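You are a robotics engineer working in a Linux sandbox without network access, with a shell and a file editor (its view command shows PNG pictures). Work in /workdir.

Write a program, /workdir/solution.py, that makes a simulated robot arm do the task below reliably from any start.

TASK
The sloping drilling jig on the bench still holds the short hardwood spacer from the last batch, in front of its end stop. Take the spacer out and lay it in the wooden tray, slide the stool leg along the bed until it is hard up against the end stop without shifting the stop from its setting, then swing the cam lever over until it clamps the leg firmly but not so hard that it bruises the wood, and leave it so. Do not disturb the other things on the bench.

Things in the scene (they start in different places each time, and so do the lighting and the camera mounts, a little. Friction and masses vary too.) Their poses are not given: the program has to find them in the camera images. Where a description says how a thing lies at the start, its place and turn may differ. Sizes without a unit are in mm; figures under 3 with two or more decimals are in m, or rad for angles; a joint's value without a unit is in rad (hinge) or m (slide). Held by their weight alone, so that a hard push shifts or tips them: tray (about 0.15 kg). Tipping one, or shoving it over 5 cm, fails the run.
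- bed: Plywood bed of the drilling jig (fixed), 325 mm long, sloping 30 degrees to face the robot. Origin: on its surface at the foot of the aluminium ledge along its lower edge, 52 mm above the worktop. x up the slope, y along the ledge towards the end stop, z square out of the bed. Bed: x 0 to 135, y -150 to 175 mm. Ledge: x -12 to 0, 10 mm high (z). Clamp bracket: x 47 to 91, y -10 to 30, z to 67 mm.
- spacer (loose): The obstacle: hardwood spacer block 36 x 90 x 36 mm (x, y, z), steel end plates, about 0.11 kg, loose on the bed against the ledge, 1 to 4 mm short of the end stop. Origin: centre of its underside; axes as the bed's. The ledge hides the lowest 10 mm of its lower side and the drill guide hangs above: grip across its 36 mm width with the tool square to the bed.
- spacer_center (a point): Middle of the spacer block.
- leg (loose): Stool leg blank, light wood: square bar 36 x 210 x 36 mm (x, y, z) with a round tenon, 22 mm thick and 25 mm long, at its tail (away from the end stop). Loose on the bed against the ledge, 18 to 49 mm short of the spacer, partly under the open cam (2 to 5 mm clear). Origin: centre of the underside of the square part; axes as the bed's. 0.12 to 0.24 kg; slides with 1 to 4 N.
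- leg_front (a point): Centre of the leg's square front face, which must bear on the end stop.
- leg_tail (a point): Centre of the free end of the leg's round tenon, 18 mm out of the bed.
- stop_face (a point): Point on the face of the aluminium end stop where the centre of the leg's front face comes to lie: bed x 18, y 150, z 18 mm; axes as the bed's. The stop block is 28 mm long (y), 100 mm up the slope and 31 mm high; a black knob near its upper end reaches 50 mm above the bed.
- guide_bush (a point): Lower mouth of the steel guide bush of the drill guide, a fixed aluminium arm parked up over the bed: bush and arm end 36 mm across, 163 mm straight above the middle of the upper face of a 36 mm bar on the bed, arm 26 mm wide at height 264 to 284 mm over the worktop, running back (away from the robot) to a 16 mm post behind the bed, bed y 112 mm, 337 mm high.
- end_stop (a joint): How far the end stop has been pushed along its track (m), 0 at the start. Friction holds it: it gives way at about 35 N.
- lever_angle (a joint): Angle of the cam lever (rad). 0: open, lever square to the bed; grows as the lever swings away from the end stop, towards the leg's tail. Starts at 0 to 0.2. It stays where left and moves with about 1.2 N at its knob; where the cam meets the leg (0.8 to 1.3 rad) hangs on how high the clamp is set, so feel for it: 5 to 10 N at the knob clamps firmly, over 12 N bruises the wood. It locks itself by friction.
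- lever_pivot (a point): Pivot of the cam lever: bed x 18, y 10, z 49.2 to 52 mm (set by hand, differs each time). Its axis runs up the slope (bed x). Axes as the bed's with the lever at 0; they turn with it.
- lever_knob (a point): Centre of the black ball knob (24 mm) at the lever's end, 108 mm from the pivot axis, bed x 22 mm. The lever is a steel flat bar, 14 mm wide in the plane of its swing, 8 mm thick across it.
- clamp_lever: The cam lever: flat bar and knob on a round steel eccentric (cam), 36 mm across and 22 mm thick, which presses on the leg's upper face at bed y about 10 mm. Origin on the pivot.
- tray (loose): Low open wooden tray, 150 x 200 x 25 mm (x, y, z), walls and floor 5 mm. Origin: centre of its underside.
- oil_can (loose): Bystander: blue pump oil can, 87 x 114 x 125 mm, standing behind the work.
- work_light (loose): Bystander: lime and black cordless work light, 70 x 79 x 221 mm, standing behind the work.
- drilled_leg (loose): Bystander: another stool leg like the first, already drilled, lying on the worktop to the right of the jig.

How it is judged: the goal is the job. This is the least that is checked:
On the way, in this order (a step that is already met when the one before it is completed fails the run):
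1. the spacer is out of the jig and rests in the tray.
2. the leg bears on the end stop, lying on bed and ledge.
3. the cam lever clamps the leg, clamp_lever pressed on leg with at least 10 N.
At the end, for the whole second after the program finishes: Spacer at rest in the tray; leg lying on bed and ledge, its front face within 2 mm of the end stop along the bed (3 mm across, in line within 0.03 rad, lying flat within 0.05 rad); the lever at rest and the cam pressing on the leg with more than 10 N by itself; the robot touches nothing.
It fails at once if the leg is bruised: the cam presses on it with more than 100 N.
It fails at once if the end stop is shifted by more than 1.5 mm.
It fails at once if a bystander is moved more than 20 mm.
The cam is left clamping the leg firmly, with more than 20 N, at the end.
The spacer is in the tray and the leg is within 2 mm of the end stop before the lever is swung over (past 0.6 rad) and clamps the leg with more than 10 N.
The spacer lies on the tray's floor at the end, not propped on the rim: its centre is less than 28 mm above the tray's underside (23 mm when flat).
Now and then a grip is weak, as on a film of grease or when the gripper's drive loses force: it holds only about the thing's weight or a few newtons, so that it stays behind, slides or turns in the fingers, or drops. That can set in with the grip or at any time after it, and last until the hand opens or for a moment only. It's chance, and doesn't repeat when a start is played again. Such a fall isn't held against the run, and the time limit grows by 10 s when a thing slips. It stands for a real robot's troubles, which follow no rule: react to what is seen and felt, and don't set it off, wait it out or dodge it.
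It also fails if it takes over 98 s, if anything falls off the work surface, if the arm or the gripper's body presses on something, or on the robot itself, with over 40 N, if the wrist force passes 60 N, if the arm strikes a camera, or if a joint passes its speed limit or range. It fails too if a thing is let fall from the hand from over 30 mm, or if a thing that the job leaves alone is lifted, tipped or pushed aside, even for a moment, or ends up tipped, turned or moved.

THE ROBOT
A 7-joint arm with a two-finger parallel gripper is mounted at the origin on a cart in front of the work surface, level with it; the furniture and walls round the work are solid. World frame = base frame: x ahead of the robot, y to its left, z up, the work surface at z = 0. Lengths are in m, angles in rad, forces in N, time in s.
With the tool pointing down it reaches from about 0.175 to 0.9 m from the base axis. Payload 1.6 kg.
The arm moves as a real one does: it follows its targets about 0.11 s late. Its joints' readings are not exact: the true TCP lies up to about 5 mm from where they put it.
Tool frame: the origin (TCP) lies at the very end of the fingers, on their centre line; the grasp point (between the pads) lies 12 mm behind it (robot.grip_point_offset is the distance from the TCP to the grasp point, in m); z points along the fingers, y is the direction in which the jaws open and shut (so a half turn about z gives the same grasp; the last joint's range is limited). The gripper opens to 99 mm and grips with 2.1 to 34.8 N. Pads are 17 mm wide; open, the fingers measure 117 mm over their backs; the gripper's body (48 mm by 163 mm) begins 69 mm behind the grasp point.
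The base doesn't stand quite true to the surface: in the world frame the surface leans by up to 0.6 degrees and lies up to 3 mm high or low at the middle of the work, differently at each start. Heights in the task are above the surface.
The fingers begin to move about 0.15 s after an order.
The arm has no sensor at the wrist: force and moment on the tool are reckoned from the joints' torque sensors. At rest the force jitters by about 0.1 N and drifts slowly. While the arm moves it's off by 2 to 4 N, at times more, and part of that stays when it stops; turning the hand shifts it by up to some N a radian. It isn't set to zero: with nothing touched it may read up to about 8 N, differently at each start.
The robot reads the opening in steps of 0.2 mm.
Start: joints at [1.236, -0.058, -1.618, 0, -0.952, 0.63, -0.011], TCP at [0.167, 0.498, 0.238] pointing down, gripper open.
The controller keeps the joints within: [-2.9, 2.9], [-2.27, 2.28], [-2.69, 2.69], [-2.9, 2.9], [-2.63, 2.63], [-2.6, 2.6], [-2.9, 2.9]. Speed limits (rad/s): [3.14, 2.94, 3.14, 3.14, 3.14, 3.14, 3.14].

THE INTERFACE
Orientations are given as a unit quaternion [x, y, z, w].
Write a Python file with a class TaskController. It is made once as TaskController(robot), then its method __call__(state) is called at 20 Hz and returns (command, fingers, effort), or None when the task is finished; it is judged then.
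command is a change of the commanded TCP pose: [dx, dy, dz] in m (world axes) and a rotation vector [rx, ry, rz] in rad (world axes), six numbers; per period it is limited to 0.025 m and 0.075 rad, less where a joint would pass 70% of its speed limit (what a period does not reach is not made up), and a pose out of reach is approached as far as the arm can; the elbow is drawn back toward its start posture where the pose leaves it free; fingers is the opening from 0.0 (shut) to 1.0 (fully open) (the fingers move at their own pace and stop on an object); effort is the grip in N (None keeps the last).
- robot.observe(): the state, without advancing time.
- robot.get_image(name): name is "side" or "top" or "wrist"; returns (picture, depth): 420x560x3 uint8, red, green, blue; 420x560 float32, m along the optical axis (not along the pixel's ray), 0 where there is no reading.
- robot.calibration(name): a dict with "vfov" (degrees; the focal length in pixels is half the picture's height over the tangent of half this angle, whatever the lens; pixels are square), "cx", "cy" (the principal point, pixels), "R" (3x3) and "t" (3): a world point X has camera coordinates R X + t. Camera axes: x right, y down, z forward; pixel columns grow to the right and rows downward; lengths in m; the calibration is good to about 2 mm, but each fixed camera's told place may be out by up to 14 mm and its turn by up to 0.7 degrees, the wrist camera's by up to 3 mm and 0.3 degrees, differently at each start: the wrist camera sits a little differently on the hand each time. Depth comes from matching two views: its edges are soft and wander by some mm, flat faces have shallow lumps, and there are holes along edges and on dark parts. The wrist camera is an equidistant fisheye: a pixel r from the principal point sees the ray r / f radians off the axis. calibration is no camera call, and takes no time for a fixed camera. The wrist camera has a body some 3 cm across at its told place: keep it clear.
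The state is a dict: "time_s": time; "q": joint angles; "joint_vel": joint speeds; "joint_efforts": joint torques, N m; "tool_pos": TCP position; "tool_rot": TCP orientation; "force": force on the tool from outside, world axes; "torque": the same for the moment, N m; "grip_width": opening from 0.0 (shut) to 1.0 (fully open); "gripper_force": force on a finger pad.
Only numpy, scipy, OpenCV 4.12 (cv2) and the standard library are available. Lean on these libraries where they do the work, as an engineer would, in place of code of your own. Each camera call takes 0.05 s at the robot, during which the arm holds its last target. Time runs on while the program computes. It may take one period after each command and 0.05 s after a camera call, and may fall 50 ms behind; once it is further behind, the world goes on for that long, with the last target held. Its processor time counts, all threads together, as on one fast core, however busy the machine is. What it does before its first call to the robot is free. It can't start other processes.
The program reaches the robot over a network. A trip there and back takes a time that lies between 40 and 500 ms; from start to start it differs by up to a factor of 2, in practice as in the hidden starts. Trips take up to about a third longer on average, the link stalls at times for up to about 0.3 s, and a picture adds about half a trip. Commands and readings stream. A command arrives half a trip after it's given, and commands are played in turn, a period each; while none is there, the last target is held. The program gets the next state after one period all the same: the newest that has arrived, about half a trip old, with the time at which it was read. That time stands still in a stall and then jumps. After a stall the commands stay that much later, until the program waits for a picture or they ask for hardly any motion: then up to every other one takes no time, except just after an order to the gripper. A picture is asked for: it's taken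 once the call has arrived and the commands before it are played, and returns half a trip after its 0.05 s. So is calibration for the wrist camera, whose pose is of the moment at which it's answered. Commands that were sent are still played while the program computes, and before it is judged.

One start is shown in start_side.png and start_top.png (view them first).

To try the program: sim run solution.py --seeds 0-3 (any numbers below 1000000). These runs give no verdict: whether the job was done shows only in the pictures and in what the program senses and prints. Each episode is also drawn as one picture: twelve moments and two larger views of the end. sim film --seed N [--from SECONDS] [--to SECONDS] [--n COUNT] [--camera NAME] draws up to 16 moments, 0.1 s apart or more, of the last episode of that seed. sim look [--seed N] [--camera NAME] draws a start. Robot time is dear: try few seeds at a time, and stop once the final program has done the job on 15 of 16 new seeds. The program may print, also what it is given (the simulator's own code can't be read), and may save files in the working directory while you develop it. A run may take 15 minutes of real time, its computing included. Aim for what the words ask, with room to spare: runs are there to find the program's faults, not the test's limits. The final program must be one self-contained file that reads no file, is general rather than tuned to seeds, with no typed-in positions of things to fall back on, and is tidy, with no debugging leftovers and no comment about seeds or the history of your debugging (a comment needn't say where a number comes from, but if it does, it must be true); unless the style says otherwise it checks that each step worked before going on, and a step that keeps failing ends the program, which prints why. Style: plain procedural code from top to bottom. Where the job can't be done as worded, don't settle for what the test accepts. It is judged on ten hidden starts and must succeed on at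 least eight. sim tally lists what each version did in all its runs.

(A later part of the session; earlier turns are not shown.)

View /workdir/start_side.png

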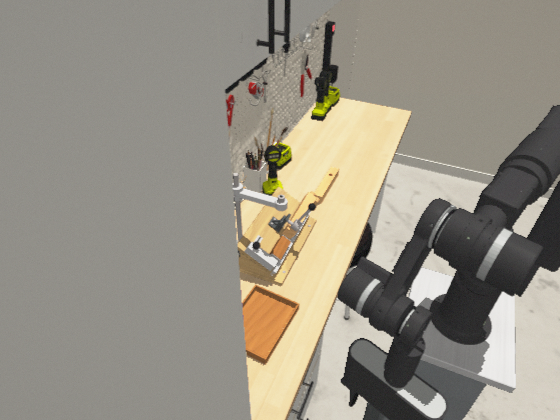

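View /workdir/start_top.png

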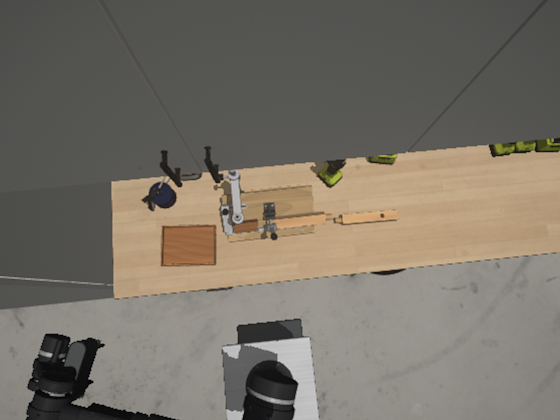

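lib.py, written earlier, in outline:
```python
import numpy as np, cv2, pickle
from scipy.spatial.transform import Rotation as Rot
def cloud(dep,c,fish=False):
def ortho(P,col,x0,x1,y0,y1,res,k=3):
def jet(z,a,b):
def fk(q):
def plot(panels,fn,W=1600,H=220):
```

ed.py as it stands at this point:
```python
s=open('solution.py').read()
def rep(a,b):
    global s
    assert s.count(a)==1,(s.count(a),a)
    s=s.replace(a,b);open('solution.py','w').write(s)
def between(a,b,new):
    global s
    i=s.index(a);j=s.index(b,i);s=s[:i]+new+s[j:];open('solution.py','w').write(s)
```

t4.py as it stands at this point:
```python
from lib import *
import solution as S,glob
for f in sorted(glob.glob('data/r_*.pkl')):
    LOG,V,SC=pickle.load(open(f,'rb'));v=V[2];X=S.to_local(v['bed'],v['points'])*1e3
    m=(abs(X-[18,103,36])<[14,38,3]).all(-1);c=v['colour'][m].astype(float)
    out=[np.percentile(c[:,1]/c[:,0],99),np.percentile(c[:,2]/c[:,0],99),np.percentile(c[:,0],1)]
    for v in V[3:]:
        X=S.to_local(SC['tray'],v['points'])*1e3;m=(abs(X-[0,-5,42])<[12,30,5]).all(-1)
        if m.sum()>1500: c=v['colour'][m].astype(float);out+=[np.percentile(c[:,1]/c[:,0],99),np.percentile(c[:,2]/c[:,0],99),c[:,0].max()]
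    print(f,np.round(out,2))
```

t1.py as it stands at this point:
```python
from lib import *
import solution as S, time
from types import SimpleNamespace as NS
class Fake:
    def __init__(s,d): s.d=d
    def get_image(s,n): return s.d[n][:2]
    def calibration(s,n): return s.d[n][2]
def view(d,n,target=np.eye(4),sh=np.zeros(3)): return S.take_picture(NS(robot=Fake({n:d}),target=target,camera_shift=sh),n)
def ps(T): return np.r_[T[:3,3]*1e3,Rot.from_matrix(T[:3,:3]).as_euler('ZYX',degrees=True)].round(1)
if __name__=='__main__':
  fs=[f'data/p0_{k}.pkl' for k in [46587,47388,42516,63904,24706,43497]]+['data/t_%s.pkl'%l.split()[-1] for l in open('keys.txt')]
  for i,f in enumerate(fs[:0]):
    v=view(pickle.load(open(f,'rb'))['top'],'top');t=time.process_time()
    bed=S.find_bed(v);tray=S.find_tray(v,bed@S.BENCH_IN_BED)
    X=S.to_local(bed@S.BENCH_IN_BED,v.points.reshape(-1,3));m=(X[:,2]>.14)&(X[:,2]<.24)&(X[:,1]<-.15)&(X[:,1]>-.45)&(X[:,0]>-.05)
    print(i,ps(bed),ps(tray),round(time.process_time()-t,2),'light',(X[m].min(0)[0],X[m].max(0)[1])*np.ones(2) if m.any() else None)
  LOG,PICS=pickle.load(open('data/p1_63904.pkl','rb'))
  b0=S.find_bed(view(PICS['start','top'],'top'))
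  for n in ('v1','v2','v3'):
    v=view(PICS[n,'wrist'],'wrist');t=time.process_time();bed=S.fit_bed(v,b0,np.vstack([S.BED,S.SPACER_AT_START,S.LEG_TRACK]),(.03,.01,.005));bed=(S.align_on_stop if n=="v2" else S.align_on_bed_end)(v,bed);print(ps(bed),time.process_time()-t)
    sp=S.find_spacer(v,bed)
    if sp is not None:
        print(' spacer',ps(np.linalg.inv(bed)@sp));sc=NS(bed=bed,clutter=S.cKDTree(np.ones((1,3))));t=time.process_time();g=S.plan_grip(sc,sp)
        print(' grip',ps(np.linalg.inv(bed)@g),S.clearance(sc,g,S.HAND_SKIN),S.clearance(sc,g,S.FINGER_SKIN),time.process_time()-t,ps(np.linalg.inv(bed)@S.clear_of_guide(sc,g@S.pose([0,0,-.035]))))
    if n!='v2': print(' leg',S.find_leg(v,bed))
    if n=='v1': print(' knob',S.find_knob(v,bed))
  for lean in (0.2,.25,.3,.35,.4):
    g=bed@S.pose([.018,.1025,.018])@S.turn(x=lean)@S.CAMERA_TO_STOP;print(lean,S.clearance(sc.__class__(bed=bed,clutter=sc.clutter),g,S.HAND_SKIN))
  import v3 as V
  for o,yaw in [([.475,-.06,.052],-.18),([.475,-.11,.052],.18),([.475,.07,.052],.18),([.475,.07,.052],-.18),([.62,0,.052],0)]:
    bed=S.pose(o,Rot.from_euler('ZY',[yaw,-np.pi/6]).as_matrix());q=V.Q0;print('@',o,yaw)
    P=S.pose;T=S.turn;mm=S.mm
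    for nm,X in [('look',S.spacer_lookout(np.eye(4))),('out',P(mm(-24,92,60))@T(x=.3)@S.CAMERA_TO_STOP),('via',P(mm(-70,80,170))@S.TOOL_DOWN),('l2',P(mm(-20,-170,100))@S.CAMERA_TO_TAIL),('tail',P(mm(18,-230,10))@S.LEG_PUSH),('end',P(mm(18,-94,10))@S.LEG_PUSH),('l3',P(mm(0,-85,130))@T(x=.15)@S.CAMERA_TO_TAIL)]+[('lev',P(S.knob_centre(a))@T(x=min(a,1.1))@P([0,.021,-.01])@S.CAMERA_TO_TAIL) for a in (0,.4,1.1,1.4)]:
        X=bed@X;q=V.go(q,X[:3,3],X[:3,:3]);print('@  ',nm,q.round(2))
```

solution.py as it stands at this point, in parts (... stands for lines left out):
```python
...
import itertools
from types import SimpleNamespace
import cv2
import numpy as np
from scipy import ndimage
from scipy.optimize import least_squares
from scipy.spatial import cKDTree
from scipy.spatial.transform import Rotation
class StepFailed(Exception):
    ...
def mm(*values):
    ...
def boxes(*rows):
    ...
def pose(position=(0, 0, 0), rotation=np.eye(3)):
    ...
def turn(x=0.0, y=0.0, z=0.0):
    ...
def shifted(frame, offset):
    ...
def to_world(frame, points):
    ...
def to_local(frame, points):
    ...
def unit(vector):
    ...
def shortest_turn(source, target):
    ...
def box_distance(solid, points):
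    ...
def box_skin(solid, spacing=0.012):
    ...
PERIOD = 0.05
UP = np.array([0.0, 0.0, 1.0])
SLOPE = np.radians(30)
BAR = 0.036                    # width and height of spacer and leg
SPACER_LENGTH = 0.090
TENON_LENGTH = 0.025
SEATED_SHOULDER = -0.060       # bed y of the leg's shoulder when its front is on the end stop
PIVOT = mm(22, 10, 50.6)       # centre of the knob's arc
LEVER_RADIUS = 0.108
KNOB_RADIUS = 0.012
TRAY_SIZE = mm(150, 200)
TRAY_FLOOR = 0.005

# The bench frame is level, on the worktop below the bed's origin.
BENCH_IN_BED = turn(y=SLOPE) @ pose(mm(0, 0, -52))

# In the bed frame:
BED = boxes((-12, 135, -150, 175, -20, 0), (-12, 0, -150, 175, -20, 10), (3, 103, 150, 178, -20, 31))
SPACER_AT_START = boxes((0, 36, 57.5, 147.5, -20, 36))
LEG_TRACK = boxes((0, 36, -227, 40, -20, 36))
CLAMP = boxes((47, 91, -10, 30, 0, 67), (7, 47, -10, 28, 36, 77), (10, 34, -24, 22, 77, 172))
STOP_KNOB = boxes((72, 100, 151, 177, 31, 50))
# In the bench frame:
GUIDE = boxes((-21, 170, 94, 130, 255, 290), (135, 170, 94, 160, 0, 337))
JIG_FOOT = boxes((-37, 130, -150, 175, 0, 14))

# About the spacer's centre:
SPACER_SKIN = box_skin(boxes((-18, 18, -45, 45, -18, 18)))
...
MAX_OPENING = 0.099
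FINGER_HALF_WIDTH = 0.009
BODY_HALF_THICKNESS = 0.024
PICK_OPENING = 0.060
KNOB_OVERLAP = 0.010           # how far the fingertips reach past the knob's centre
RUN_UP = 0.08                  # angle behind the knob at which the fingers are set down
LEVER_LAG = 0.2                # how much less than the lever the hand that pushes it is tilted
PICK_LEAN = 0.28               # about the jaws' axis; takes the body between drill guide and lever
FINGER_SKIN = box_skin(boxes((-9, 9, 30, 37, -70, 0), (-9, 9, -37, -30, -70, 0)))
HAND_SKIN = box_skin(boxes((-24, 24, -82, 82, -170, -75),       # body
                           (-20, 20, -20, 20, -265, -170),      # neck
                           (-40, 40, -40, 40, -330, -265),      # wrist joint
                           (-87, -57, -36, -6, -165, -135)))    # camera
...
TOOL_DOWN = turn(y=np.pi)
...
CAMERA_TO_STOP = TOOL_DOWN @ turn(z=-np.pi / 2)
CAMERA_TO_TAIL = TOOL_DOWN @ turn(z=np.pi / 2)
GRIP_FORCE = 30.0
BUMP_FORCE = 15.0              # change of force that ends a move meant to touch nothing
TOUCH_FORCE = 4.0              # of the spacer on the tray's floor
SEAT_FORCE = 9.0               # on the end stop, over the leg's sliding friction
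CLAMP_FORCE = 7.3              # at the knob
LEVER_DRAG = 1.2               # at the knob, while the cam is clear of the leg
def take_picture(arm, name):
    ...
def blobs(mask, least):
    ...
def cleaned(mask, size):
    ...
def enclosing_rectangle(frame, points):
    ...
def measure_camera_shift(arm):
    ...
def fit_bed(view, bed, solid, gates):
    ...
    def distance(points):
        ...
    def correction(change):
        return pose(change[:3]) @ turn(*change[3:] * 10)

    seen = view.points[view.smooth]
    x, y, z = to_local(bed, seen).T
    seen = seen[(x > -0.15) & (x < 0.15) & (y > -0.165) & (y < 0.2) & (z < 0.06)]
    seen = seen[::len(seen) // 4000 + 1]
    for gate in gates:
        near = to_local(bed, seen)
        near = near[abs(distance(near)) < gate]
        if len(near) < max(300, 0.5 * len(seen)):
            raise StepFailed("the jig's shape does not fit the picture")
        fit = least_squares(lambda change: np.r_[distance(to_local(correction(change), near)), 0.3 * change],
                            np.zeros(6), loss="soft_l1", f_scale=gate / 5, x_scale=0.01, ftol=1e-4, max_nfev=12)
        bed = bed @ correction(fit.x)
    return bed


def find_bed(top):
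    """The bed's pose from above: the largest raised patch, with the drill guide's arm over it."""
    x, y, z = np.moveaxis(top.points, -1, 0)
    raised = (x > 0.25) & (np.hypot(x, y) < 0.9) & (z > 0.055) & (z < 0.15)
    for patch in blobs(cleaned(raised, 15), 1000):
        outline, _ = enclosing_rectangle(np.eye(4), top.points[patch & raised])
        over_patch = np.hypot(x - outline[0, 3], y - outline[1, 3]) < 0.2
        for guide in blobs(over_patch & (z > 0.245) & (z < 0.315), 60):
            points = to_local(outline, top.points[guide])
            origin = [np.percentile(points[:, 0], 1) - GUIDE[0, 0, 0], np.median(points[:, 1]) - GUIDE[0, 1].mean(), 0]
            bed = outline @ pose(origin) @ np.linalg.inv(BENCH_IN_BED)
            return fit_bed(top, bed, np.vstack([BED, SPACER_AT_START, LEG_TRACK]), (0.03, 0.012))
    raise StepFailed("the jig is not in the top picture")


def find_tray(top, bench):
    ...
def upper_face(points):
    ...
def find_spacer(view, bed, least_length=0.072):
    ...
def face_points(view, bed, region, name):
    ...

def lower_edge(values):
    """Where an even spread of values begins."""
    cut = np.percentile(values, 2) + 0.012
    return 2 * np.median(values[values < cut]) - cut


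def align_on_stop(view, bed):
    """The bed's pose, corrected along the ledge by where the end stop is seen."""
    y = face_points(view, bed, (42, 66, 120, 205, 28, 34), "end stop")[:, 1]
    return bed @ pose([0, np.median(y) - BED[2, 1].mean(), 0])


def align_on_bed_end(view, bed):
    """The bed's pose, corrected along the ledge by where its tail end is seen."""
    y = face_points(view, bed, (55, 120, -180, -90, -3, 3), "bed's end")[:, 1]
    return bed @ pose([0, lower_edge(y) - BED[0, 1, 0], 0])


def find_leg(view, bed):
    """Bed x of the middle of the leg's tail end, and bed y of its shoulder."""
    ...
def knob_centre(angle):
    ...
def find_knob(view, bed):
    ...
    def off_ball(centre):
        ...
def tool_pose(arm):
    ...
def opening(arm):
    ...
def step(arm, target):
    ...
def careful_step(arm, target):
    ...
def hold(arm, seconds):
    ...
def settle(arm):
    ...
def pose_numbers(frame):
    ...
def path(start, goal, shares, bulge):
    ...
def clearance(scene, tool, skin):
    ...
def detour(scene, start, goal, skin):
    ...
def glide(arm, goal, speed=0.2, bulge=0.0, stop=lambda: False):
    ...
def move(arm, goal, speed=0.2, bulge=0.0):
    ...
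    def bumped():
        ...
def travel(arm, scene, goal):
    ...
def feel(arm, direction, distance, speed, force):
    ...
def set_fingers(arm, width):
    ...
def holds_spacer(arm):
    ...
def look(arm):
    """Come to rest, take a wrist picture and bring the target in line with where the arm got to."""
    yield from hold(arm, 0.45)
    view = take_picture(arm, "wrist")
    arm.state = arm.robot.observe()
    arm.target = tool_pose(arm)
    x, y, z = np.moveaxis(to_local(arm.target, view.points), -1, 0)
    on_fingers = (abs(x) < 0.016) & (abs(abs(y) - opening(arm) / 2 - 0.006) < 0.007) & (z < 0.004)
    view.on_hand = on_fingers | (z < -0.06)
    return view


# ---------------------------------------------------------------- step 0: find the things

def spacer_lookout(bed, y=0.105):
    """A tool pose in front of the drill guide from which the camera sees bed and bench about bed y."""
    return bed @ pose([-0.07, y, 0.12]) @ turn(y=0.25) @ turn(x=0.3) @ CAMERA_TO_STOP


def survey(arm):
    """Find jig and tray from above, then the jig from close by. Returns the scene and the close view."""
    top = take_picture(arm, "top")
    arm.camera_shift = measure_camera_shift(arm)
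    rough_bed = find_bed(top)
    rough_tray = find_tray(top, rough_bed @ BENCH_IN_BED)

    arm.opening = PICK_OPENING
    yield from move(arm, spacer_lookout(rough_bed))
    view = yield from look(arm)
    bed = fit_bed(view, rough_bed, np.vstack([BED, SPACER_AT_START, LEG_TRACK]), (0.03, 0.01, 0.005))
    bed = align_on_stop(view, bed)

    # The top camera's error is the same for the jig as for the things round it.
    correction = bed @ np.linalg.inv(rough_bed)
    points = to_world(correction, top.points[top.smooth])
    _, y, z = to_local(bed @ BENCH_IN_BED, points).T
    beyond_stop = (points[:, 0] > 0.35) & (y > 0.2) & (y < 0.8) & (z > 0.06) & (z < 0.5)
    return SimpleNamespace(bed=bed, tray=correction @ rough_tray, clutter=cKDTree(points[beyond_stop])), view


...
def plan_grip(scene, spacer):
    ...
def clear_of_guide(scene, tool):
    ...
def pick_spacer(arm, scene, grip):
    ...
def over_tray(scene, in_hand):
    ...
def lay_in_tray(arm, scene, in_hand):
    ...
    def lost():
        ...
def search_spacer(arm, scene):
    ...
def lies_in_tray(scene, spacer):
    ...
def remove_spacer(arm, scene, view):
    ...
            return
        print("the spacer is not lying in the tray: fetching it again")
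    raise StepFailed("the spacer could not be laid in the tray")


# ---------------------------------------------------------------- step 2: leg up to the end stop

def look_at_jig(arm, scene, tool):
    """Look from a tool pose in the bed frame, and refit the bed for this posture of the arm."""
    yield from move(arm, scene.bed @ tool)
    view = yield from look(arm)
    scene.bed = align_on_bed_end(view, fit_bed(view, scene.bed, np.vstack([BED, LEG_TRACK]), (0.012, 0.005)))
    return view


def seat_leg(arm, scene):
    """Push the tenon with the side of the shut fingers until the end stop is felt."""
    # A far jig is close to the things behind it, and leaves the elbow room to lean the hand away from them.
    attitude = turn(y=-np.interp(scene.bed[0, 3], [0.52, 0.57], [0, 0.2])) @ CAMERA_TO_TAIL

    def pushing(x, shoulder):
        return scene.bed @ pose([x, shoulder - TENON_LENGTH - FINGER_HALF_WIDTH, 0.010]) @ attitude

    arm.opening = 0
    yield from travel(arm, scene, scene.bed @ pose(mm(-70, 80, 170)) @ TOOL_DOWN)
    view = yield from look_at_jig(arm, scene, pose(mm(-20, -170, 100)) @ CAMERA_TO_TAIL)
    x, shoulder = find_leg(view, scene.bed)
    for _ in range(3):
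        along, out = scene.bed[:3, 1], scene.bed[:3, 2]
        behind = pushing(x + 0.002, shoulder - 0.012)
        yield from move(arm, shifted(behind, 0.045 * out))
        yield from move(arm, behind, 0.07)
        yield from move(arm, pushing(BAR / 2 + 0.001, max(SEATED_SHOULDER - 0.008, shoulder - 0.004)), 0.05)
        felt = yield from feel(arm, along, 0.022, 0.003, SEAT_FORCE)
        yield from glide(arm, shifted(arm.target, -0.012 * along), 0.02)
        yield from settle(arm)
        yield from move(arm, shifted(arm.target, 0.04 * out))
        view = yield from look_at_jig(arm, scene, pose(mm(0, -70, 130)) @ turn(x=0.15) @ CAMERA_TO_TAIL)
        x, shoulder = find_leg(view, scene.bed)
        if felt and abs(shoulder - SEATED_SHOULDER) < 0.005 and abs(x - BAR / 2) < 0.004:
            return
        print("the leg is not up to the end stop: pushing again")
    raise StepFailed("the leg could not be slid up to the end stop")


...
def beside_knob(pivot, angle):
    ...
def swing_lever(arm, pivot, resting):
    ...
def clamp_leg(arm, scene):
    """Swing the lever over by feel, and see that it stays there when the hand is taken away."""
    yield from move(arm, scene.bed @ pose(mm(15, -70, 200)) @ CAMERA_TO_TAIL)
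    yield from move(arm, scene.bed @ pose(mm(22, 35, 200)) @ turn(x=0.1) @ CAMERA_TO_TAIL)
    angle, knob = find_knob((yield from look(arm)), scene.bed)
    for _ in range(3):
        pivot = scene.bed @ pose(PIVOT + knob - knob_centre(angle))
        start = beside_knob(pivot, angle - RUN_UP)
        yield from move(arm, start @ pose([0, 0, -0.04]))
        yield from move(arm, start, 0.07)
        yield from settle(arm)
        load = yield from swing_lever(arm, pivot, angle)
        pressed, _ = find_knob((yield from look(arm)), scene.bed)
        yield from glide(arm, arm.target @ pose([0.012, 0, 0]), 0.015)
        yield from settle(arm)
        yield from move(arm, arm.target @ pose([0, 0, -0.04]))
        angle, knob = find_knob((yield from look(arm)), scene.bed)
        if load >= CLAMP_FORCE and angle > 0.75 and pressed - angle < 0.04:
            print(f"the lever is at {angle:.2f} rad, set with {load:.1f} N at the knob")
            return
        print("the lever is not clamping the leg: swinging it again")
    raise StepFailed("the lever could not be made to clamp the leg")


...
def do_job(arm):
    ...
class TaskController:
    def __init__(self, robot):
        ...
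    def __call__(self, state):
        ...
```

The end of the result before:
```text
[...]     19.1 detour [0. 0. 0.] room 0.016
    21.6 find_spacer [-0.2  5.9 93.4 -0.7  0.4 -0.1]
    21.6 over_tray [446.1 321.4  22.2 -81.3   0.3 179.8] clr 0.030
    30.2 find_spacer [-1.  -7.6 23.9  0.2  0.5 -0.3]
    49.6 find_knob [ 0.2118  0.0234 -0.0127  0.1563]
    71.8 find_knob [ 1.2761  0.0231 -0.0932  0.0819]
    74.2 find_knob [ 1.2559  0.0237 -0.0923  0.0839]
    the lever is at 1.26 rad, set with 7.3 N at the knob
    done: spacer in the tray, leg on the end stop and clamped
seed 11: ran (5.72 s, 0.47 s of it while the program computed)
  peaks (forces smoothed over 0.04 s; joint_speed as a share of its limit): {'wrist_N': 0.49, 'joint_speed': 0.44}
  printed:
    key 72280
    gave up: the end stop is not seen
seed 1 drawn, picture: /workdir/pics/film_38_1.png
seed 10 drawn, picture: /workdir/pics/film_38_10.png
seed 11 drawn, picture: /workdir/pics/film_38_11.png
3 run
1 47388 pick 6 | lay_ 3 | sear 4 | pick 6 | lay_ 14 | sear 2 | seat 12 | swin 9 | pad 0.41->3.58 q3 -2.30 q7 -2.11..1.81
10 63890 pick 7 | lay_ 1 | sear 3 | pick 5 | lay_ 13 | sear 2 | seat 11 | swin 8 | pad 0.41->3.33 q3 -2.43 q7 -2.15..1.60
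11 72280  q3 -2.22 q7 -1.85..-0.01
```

```bash
cd /workdir; cat > t5.py <<'E'
from lib import *
import solution as S,glob
from t1 import ps
from types import SimpleNamespace as NS
def V_(d): v=NS(**d);v.colour=v.colour.astype(np.float32);v.points=v.points.astype(float);return v
LOG,V,SC=pickle.load(open('data/r_72280.pkl','rb'))
rb=S.find_bed(V_(V[0]));v=V_(V[2]);print(ps(rb))
bed=S.fit_bed(v,rb,np.vstack([S.BED,S.SPACER_AT_START,S.LEG_TRACK]),(.03,.01,.005));print(ps(bed),ps(np.linalg.inv(rb)@bed))
X=S.to_local(bed,v.points)*1e3
m=(abs(X-[54,162,31])<[12,42,3]).all(-1)&v.smooth;print(m.sum())
I=V[2]['colour'][...,::-1].copy();J=jet(np.nan_to_num(X[...,2],nan=-50),-20,60);J[m]=255
cv2.imwrite('c.png',cv2.resize(np.hstack([I,J]),None,fx=1.5,fy=1.5))
E
python3 t5.py
```

View /workdir/c.png

```text
[561.9  71.9  55.7   9.5 -30.   -0.3]
[565.6  69.1  52.6  11.2 -33.9  -0.9] [ 1.3 -3.3 -4.2  1.3 -3.9  0.2]
0
```

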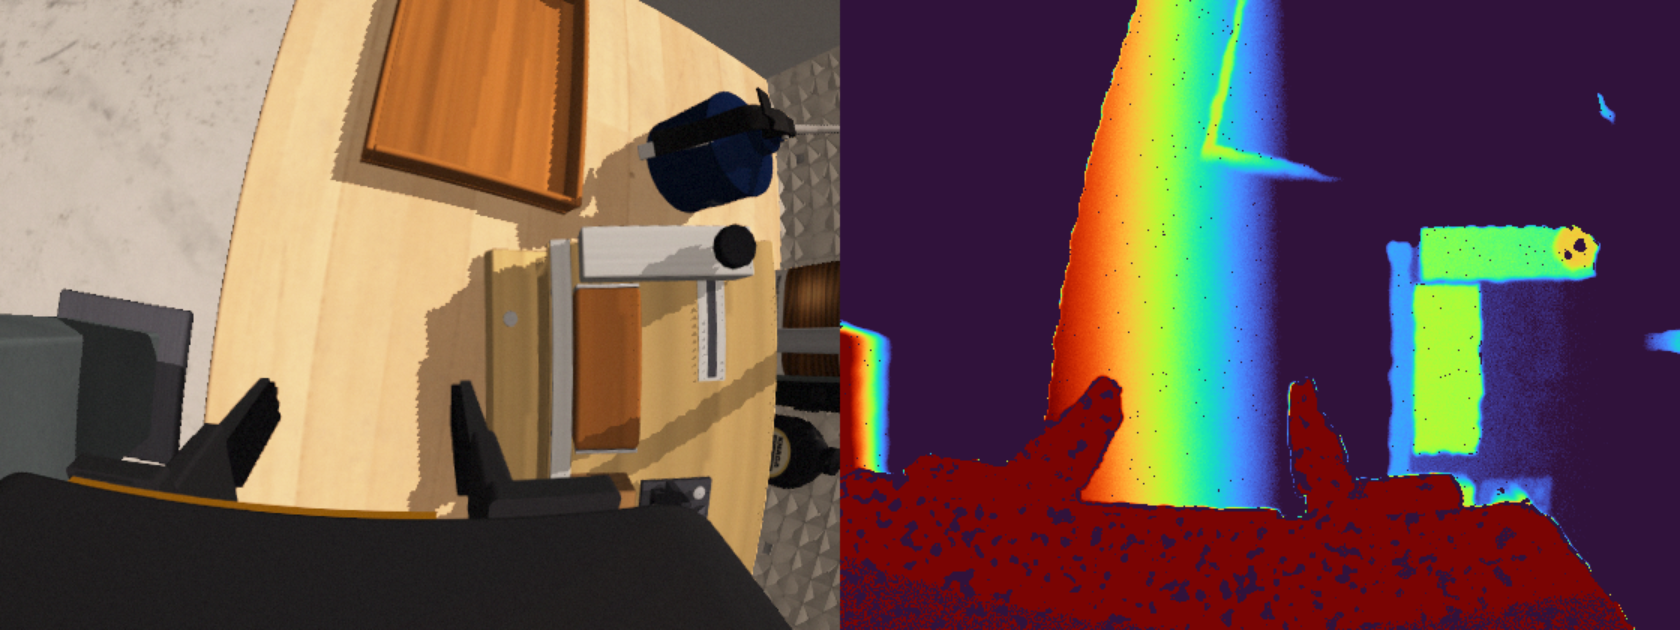

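```bash
cd /workdir; python3 - <<'E'
from ed import *
import ed
rep("boxes((-12, 135, -150, 175, -20, 0), (-12, 0, -150, 175, -20, 10), (3, 103, 150, 178, -20, 31))","boxes((-12, 135, -150, 175, -60, 0), (-12, 0, -150, 175, -60, 10), (3, 103, 150, 178, -20, 31))")
rep("""def find_bed(top):""","""def level_on_worktop(view, bed):
    \"\"\"The bed's pose, raised or lowered to stand on the worktop that is seen round it.\"\"\"
    x, y, z = to_local(bed @ BENCH_IN_BED, view.points[view.smooth]).T
    return shifted(bed, np.median(z[(abs(x) < 0.15) & (abs(y) < 0.25) & (abs(z) < 0.035)]) * UP)


def find_bed(top):""")
rep("""            bed = outline @ pose(origin) @ np.linalg.inv(BENCH_IN_BED)
            return fit_bed(top, bed, np.vstack([BED, SPACER_AT_START, LEG_TRACK]), (0.03, 0.012))""",
"""            bed = level_on_worktop(top, outline @ pose(origin) @ np.linalg.inv(BENCH_IN_BED))
            return fit_bed(top, bed, LOADED_BED, (0.03, 0.012))""")
rep("""SPACER_AT_START = boxes((0, 36, 57.5, 147.5, -20, 36))
LEG_TRACK = boxes((0, 36, -227, 40, -20, 36))
""","""LEG_TRACK = boxes((0, 36, -227, 40, -20, 36))
LOADED_BED = np.vstack([BED, LEG_TRACK, boxes((0, 36, 57.5, 147.5, -20, 36))])      # with the spacer
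""")
rep("""def align_on_stop(view, bed):
    \"\"\"The bed's pose, corrected along the ledge by where the end stop is seen.\"\"\"
    y = face_points(view, bed, (42, 66, 120, 205, 28, 34), "end stop")[:, 1]
    return bed @ pose([0, np.median(y) - BED[2, 1].mean(), 0])
""","""def align_on_stop(view, bed):
    \"\"\"The bed's pose from a rough one and a close view, placed along the ledge by where the end stop is seen.\"\"\"
    bed = level_on_worktop(view, bed)
    for gates in ((0.04, 0.015), (0.005,)):
        bed = fit_bed(view, bed, LOADED_BED, gates)
        y = face_points(view, bed, (42, 66, 100, 225, 28, 34), "end stop")[:, 1]
        bed = bed @ pose([0, np.median(y) - BED[2, 1].mean(), 0])
    return bed
""")
rep("""    \"\"\"The bed's pose, corrected along the ledge by where its tail end is seen.\"\"\"
""","""    \"\"\"The bed's pose refitted to a view of the leg, placed along the ledge by where the bed is seen to end.\"\"\"
    bed = fit_bed(view, bed, np.vstack([BED, LEG_TRACK]), (0.012, 0.005))
""")
rep("""    view.on_hand = on_fingers | (z < -0.06)
    return view
""","""    view.on_hand = on_fingers | (z < -0.06)
    return view


def look_for(arm, find, bed, tries=3):
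    \"\"\"Look, again if need be, until find(view, bed) succeeds. Returns its result and the view.\"\"\"
    for left in reversed(range(tries)):
        view = yield from look(arm)
        try:
            return find(view, bed), view
        except StepFailed:
            if not left:
                raise
""")
between("    yield from move(arm, spacer_lookout(rough_bed))","\n    # The top camera's","""    yield from move(arm, spacer_lookout(rough_bed))
    bed, view = yield from look_for(arm, align_on_stop, rough_bed)
    yield from move(arm, spacer_lookout(bed))
    bed, view = yield from look_for(arm, align_on_stop, bed)
""")
between("def look_at_jig","def seat_leg",'''def look_at_leg(arm, scene, tool):
    """Find the leg from a tool pose in the bed frame, after refitting the bed for this posture of the arm."""
    yield from move(arm, scene.bed @ tool)
    scene.bed, view = yield from look_for(arm, align_on_bed_end, scene.bed)
    return find_leg(view, scene.bed)


''')
rep("""    view = yield from look_at_jig(arm, scene, pose(mm(-20, -170, 100)) @ CAMERA_TO_TAIL)
    x, shoulder = find_leg(view, scene.bed)
""","""    x, shoulder = yield from look_at_leg(arm, scene, pose(mm(-20, -170, 100)) @ CAMERA_TO_TAIL)
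""")
rep("""        view = yield from look_at_jig(arm, scene, pose(mm(0, -70, 130)) @ turn(x=0.15) @ CAMERA_TO_TAIL)
        x, shoulder = find_leg(view, scene.bed)
""","""        x, shoulder = yield from look_at_leg(arm, scene, pose(mm(0, -70, 130)) @ turn(x=0.15) @ CAMERA_TO_TAIL)
""")
ed.s=ed.s.replace("angle, knob = find_knob((yield from look(arm)), scene.bed)","(angle, knob), _ = yield from look_for(arm, find_knob, scene.bed)")
rep("pressed, _ = find_knob((yield from look(arm)), scene.bed)","(pressed, _), _ = yield from look_for(arm, find_knob, scene.bed)")
E
cat > t6.py <<'E'
from lib import *
import solution as S,glob
from t1 import ps
from types import SimpleNamespace as NS
def V_(d): v=NS(**d);v.colour=v.colour.astype(np.float32);v.points=v.points.astype(float);return v
rng=np.random.default_rng(1)
for f in sorted(glob.glob('data/r_*.pkl')):
    LOG,V,SC=pickle.load(open(f,'rb'));rb=S.find_bed(V_(V[0]));v=V_(V[2]);bed=S.align_on_stop(v,rb);E=[]
    for i in range(14):
        d=rng.uniform(-1,1,3)*[.03,.03,.02]
        try: E.append(abs(ps(np.linalg.inv(bed)@S.align_on_stop(v,S.shifted(bed,d)@S.turn(*rng.uniform(-.025,.025,3))))))
        except S.StepFailed as e: print('  ',d,e)
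    print(f,'rough err',((rb-bed)[:3,3]*1e3).round(),ps(bed),'worst',np.max(E,0))
E
sed -i 's/in enumerate(fs\[:0\])/in enumerate(fs)/; s/^  LOG,PICS=pickle/  raise SystemExit\n  LOG,PICS=pickle/' t1.py
export OMP_NUM_THREADS=1; python3 t6.py; python3 t1.py | cut -c1-90
```

```text
data/r_21291.pkl rough err [ 6. -9.  8.] [525.   76.   48.4  -0.7 -29.4  -0.4] worst [1.4 0.2 0.4 0.2 0.2 0.1]
data/r_24706.pkl rough err [-7. -5. -7.] [550.2 -32.3  49.9  -8.4 -29.1  -0.5] worst [1.8 0.2 0.4 0.3 0.2 0.1]
data/r_42516.pkl rough err [12. -2. 14.] [521.2 -12.4  48.1  -8.2 -29.9   0.1] worst [1.3 0.1 0.3 0.2 0.2 0.1]
data/r_43497.pkl rough err [  2. -11.   0.] [499.5 -12.3  45.9  -0.6 -29.5   0.5] worst [1.1 0.2 0.3 0.3 0.2 0.1]
data/r_46587.pkl rough err [ 9. -1.  1.] [579.1   0.7  55.2  -9.5 -29.6  -0.2] worst [1.9 0.2 0.5 0.2 0.3 0.1]
data/r_47388.pkl rough err [-3. 11. -5.] [608.5  36.3  48.8   7.6 -29.1  -0.2] worst [1.6 0.3 0.4 0.4 0.2 0.1]
data/r_63890.pkl rough err [ 2. -3. -3.] [ 522.3 -106.2   48.6   -7.2  -28.9    0.1] worst [2.1 0.2 0.5 0.4 0.3 0.1]
data/r_63904.pkl rough err [  6. -17.   2.] [481.6  26.6  47.2   3.1 -30.   -0.1] worst [1.5 0.2 0.4 0.3 0.2 0.1]
data/r_72280.pkl rough err [-13.  -6.  11.] [574.2  81.5  44.7   9.9 -29.9  -0.4] worst [1.4 0.2 0.4 0.2 0.2 0.1]
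data/r_83420.pkl rough err [ 8. -3.  1.] [608.3 -42.2  50.3  -4.8 -29.9   0.1] worst [1.  0.2 0.3 0.3 0.1 0.1]
data/r_85798.pkl rough err [ -2. -20.   4.] [601.  -41.1  52.    8.9 -29.3  -0.2] worst [1.8 0.1 0.4 0.2 0.3 0.1]
0 [588.3   0.2  56.2 -10.5 -29.6   0.1] [533.  327.7   5.4 -13.6   0.4   0. ] 0.15 light [
1 [605.3  47.4  43.9   6.9 -30.    0.5] [453.8 411.7  -5.1  -6.7   0.1   0.5] 0.11 light [
2 [533.1 -14.3  61.8  -8.9 -29.9   1.2] [504.2 364.   16.8   4.1  -0.1   1. ] 0.16 light [
3 [487.9   9.3  49.4   2.3 -30.2  -0.3] [456.4 370.8  -4.1   1.8  -0.2  -0.2] 0.12 light [
4 [542.9 -37.3  42.4  -9.6 -29.5  -0.1] [498.5 357.9  -9.4   7.2   0.5   0. ] 0.13 light [
5 [501.8 -23.6  46.3  -0.7 -29.4   0.4] [487.9 402.4  -2.8  -5.5   0.6   0.3] 0.14 light [
6 [594.2  -2.3  63.6  10.  -29.5   0. ] [477.9 304.2  12.3  10.7   0.5   0. ] 0.13 light [
7 [615.8 -45.5  51.2  -5.4 -30.4   0.8] [561.  375.4   3.8  -0.8  -0.4   0.7] 0.14 light [
8 [531.1  66.5  56.   -1.8 -29.6  -0.1] [480.4 403.2   4.1  -1.2   0.4  -0. ] 0.17 light [
9 [544.7  19.5  57.3   6.9 -29.4  -0.3] [507.9 371.4   3.4   9.5   0.6  -0.3] 0.14 light [
10 [ 524.4 -109.5   45.4   -8.7  -29.5    0.6] [455.8 326.2  -1.4   6.6   0.3   0.7] 0.13 
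11 [561.6  75.9  55.8   9.8 -29.9  -0.3] [482.1 385.1   2.4  -0.3   0.   -0.3] 0.11 light 
12 [569.4  23.   57.1  -7.3 -30.3   0.1] [510.1 392.3   4.9  -6.2  -0.3   0. ] 0.13 light 
13 [606.7  13.   64.4  -5.3 -30.3   0.2] [469.7 361.5  12.4  -1.3  -0.3   0.1] 0.11 light 
14 [535.2  45.   55.   10.  -30.   -0.4] [494.  356.    1.1   6.9  -0.   -0.4] 0.13 light 
15 [508.2  -1.3  43.2  -9.5 -29.8   0.9] [472.6 383.   -3.2  13.2  -0.1   0.8] 0.15 light 
16 [598.5 -61.2  56.    9.8 -29.7  -0.8] [516.4 331.7  -0.7  -6.1   0.1  -0.7] 0.17 light 
17 [599.3 -27.5  52.6  -2.2 -29.8   0.4] [488.1 367.3   3.7  14.1   0.1   0.4] 0.12 light 
18 [604.6 -39.9  41.9  -9.6 -29.9   0.6] [490.  285.5  -7.   10.9  -0.1   0.5] 0.19 light 
19 [533.7  54.6  51.4  -9.3 -30.3   0.1] [476.  387.1  -0.8   3.4  -0.3  -0. ] 0.15 light 
20 [ 544.2 -103.8   67.2   -2.5  -29.8   -0.9] [491.7 244.9  10.5  -4.3   0.1  -0.8] 0.14 
21 [560.9 -53.   67.4  -8.3 -29.8  -0.2] [514.3 328.   14.7  -8.6   0.2  -0.2] 0.14 light 
22 [585.2   9.2  54.3   3.5 -30.    0.1] [451.2 322.6   2.7   6.1  -0.    0.1] 0.1 light [
23 [490.   -4.5  57.3  -9.1 -30.4  -0.5] [449.9 353.1   1.9  -2.5  -0.3  -0.5] 0.13 light
```

```bash
cd /workdir; python3 - <<'E'
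from ed import *
rep("""        near = near[abs(distance(near)) < gate]
""","""        x, _, z = to_local(BENCH_IN_BED, near).T
        underframe = (x > JIG_FOOT[0, 0, 0] - 0.005) & (z < 0.04)
        near = near[(abs(distance(near)) < gate) & ~underframe]
""")
rep("max(300, 0.5 * len(seen))","max(300, 0.35 * len(seen))")
E
cat >> t6.py <<'E'
    out=[ps(np.linalg.inv(bed)@(lambda v:(setattr(v,'on_hand',S.to_local(v.target,v.points)[...,2]<.004),S.find_spacer(v,bed))[1])(v))]
    for w in V[3:]:
        p=S.to_local(bed,w['target'][:3,3])
        if p[1]<-.05 and p[0]<.01:
            w=V_(w);b=S.align_on_bed_end(w,bed);out+=[ps(np.linalg.inv(bed)@b),np.round(S.find_leg(w,b),4)]
    print('     ',*out)
E
export OMP_NUM_THREADS=1; python3 t6.py; python3 t1.py | cut -c1-85
```

```text
data/r_21291.pkl rough err [  4. -10.   7.] [527.8  76.   49.1  -0.4 -29.7  -0.5] worst [0.8 0.2 0.1 0.2 0.1 0. ]
      [ 18.3 103.6  17.9   0.5   0.1  -0.2] [-6.5 -0.5  0.8 -0.1  0.7  0.1] [ 0.0176 -0.1891] [-3.3  1.2  0.4 -0.   0.3 -0.1] [ 0.0173 -0.0624]
data/r_24706.pkl rough err [-10.  -3.  -9.] [553.  -33.1  50.7  -7.9 -29.5  -0.6] worst [0.3 0.1 0.1 0.1 0.1 0. ]
      [ 17.4 102.9  17.7  -0.2  -0.3  -0.3] [-6.6 -3.8  0.7 -0.1  0.3 -0. ] [ 0.0168 -0.1749] [-2.9 -1.6  0.3 -0.1 -0.1 -0.1] [ 0.0163 -0.0624]
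data/r_42516.pkl rough err [11. -0. 13.] [521.5 -12.3  48.1  -8.2 -30.    0.2] worst [0.8 0.2 0.2 0.2 0.1 0. ]
      [ 17.6 104.5  17.9   0.2   0.3  -0.1] [-5.5 -1.6  0.4 -0.2  0.6 -0.2] [ 0.0172 -0.1917] [-2.8  0.3  0.2 -0.1  0.3 -0.2] [ 0.0168 -0.0621]
data/r_43497.pkl rough err [  1. -11.  -1.] [501.4 -12.5  46.5  -0.4 -29.8   0.4] worst [0.4 0.2 0.1 0.1 0.  0. ]
      [ 18.7 103.6  18.   -0.1   0.2   0.1] [-4.5 -1.6  0.4 -0.4  0.3 -0.3] [ 0.0177 -0.1958] [-1.5 -1.1  0.5 -0.1 -0.1 -0.3] [ 0.0172 -0.0616]
data/r_46587.pkl rough err [9. 0. 1.] [579.3   0.7  55.3  -9.6 -29.6  -0.2] worst [0.4 0.1 0.2 0.1 0.  0.1]
      [ 16.6 105.6  17.7  -0.1  -0.    0. ] [-7.3 -1.1  1.5 -0.   0.1  0. ] [ 0.0162 -0.1837] [-3.4  0.9  0.9 -0.2 -0.2 -0.1] [ 0.0162 -0.0629]
data/r_47388.pkl rough err [-6. 13. -6.] [610.3  36.3  49.3   7.9 -29.3  -0.2] worst [0.5 0.1 0.1 0.2 0.1 0.1]
      [ 17.5 104.7  17.9   0.8  -0.2  -0.2] [-6.5 -2.4  1.2 -0.1  0.2 -0.1] [ 0.0168 -0.1862] [-3.4  0.2  0.9 -0.1 -0.1 -0.1] [ 0.0167 -0.0627]
data/r_63890.pkl rough err [-0. -1. -4.] [ 525.5 -106.8   49.6   -6.8  -29.3    0. ] worst [0.5 0.1 0.3 0.1 0.1 0.1]
      [ 17.5 103.1  17.8  -0.3  -0.3  -0.1] [-5.3 -2.7  1.2  0.2  0.1 -0. ] [ 0.0168 -0.1872] [-1.6 -0.9  0.8  0.  -0.3 -0.2] [ 0.017  -0.0622]
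data/r_63904.pkl rough err [  2. -16.   0.] [484.4  26.5  47.9   3.3 -30.4  -0.2] worst [0.4 0.1 0.1 0.2 0.  0.1]
      [ 17.4 104.   17.8  -1.    0.2  -0.3] [-6.7 -1.3  1.2 -0.1  0.2  0. ] [ 0.0168 -0.1787] [-3.1  0.2  0.9 -0.2 -0.2 -0. ] [ 0.017 -0.062]
data/r_72280.pkl rough err [-16.  -5.  10.] [577.6  81.7  45.7  10.4 -30.3  -0.5] worst [0.4 0.1 0.2 0.1 0.1 0.1]
      [ 17.4 102.9  17.8   0.6   0.2  -0.2]
data/r_83420.pkl rough err [ 6. -1. -0.] [610.  -42.5  50.9  -4.7 -30.1  -0. ] worst [0.5 0.2 0.2 0.2 0.1 0.1]
      [ 18.2 104.3  18.    0.3   0.   -0. ] [-7.4 -0.9  1.  -0.4  0.4  0. ] [ 0.0173 -0.1785] [-5.2  0.1  0.2 -0.1  0.2  0.1] [ 0.0172 -0.0621]
data/r_85798.pkl rough err [ -6. -17.   2.] [605.2 -40.9  53.1   9.6 -29.9  -0.4] worst [0.6 0.2 0.2 0.2 0.1 0.1]
      [ 17.8 103.3  17.9  -0.5  -0.5  -0. ] [-6.4 -2.   1.5 -0.1  0.5 -0.1] [ 0.0171 -0.1846] [-3.8  0.4  0.7 -0.2  0.3 -0.2] [ 0.0172 -0.0628]
0 [588.5   0.9  55.9 -10.7 -29.5   0.1] [533.  327.7   5.5 -13.6   0.5   0.1] 0.12 li
1 [604.5  49.3  43.4   6.4 -29.9   0.7] [453.7 411.7  -4.7  -6.7   0.2   0.5] 0.11 li
2 [532.9 -12.5  61.2  -9.5 -29.7   1.3] [504.2 364.   17.    4.1   0.    1.2] 0.13 li
3 [486.   10.9  48.3   1.8 -29.8  -0.1] [456.3 370.9  -4.    1.8   0.2  -0.1] 0.1 lig
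4 [543.3 -36.2  42.1  -9.8 -29.6   0. ] [498.5 357.9  -9.1   7.2   0.4   0.1] 0.12 li
5 [502.1 -23.3  46.   -1.3 -29.5   0.6] [487.9 402.4  -2.2  -5.5   0.5   0.4] 0.11 li
6 [592.8  -2.2  62.7   9.5 -29.1   0.1] [477.8 304.2  11.9  10.7   0.9   0.1] 0.12 li
7 [615.5 -43.9  50.7  -5.6 -30.2   0.8] [561.  375.4   3.6  -0.8  -0.3   0.7] 0.12 li
8 [531.3  66.5  55.7  -2.1 -29.6  -0. ] [480.4 403.2   4.   -1.2   0.4  -0. ] 0.1 lig
9 [542.8  21.5  56.3   6.4 -29.   -0.2] [507.8 371.4   3.1   9.5   1.   -0.1] 0.13 li
10 [ 525.2 -107.3   45.3   -9.   -29.7    0.8] [455.9 326.2  -1.1   6.6   0.1   0.7] 
11 [561.9  76.3  55.5   9.7 -30.   -0.3] [482.1 385.1   2.1  -0.3  -0.   -0.3] 0.11 l
12 [569.6  23.5  56.8  -7.4 -30.2   0. ] [510.1 392.3   4.4  -6.2  -0.2   0. ] 0.13 l
13 [607.8  13.5  64.4  -5.5 -30.7   0.3] [469.8 361.6  11.7  -1.3  -0.7   0.2] 0.12 l
14 [534.7  45.   54.5   9.8 -29.8  -0.5] [494.  355.9   0.1   6.9   0.2  -0.4] 0.11 l
15 [508.4   0.   42.8  -9.8 -29.7   1.1] [472.6 383.   -2.6  13.2  -0.1   1. ] 0.1 li
16 [599.2 -57.5  55.6   9.  -29.8  -0.7] [516.4 331.7  -0.5  -6.1   0.   -0.6] 0.14 l
17 [599.7 -23.7  52.2  -2.2 -29.9   0.3] [488.1 367.2   2.1  14.1   0.1   0.3] 0.15 l
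18 [602.4 -38.6  40.6  -9.5 -29.3   0.5] [489.8 285.5  -7.2  10.9   0.5   0.6] 0.15 l
19 [534.3  53.3  51.3  -9.4 -30.5   0. ] [476.1 387.1  -1.5   3.4  -0.5  -0.1] 0.12 l
20 [ 543.5 -103.5   66.6   -2.6  -29.6   -0.9] [491.7 244.8  10.2  -4.4   0.4  -0.8] 
21 [560.5 -52.1  66.9  -8.6 -29.7  -0. ] [514.3 328.   15.2  -8.7   0.3  -0. ] 0.13 l
22 [584.1   9.9  53.4   3.5 -29.7   0. ] [451.1 322.5   2.3   6.1   0.3   0. ] 0.11 l
23 [490.1  -6.1  57.1  -9.1 -30.5  -0.5] [450.  353.1   1.3  -2.5  -0.5  -0.5] 0.13 l
```

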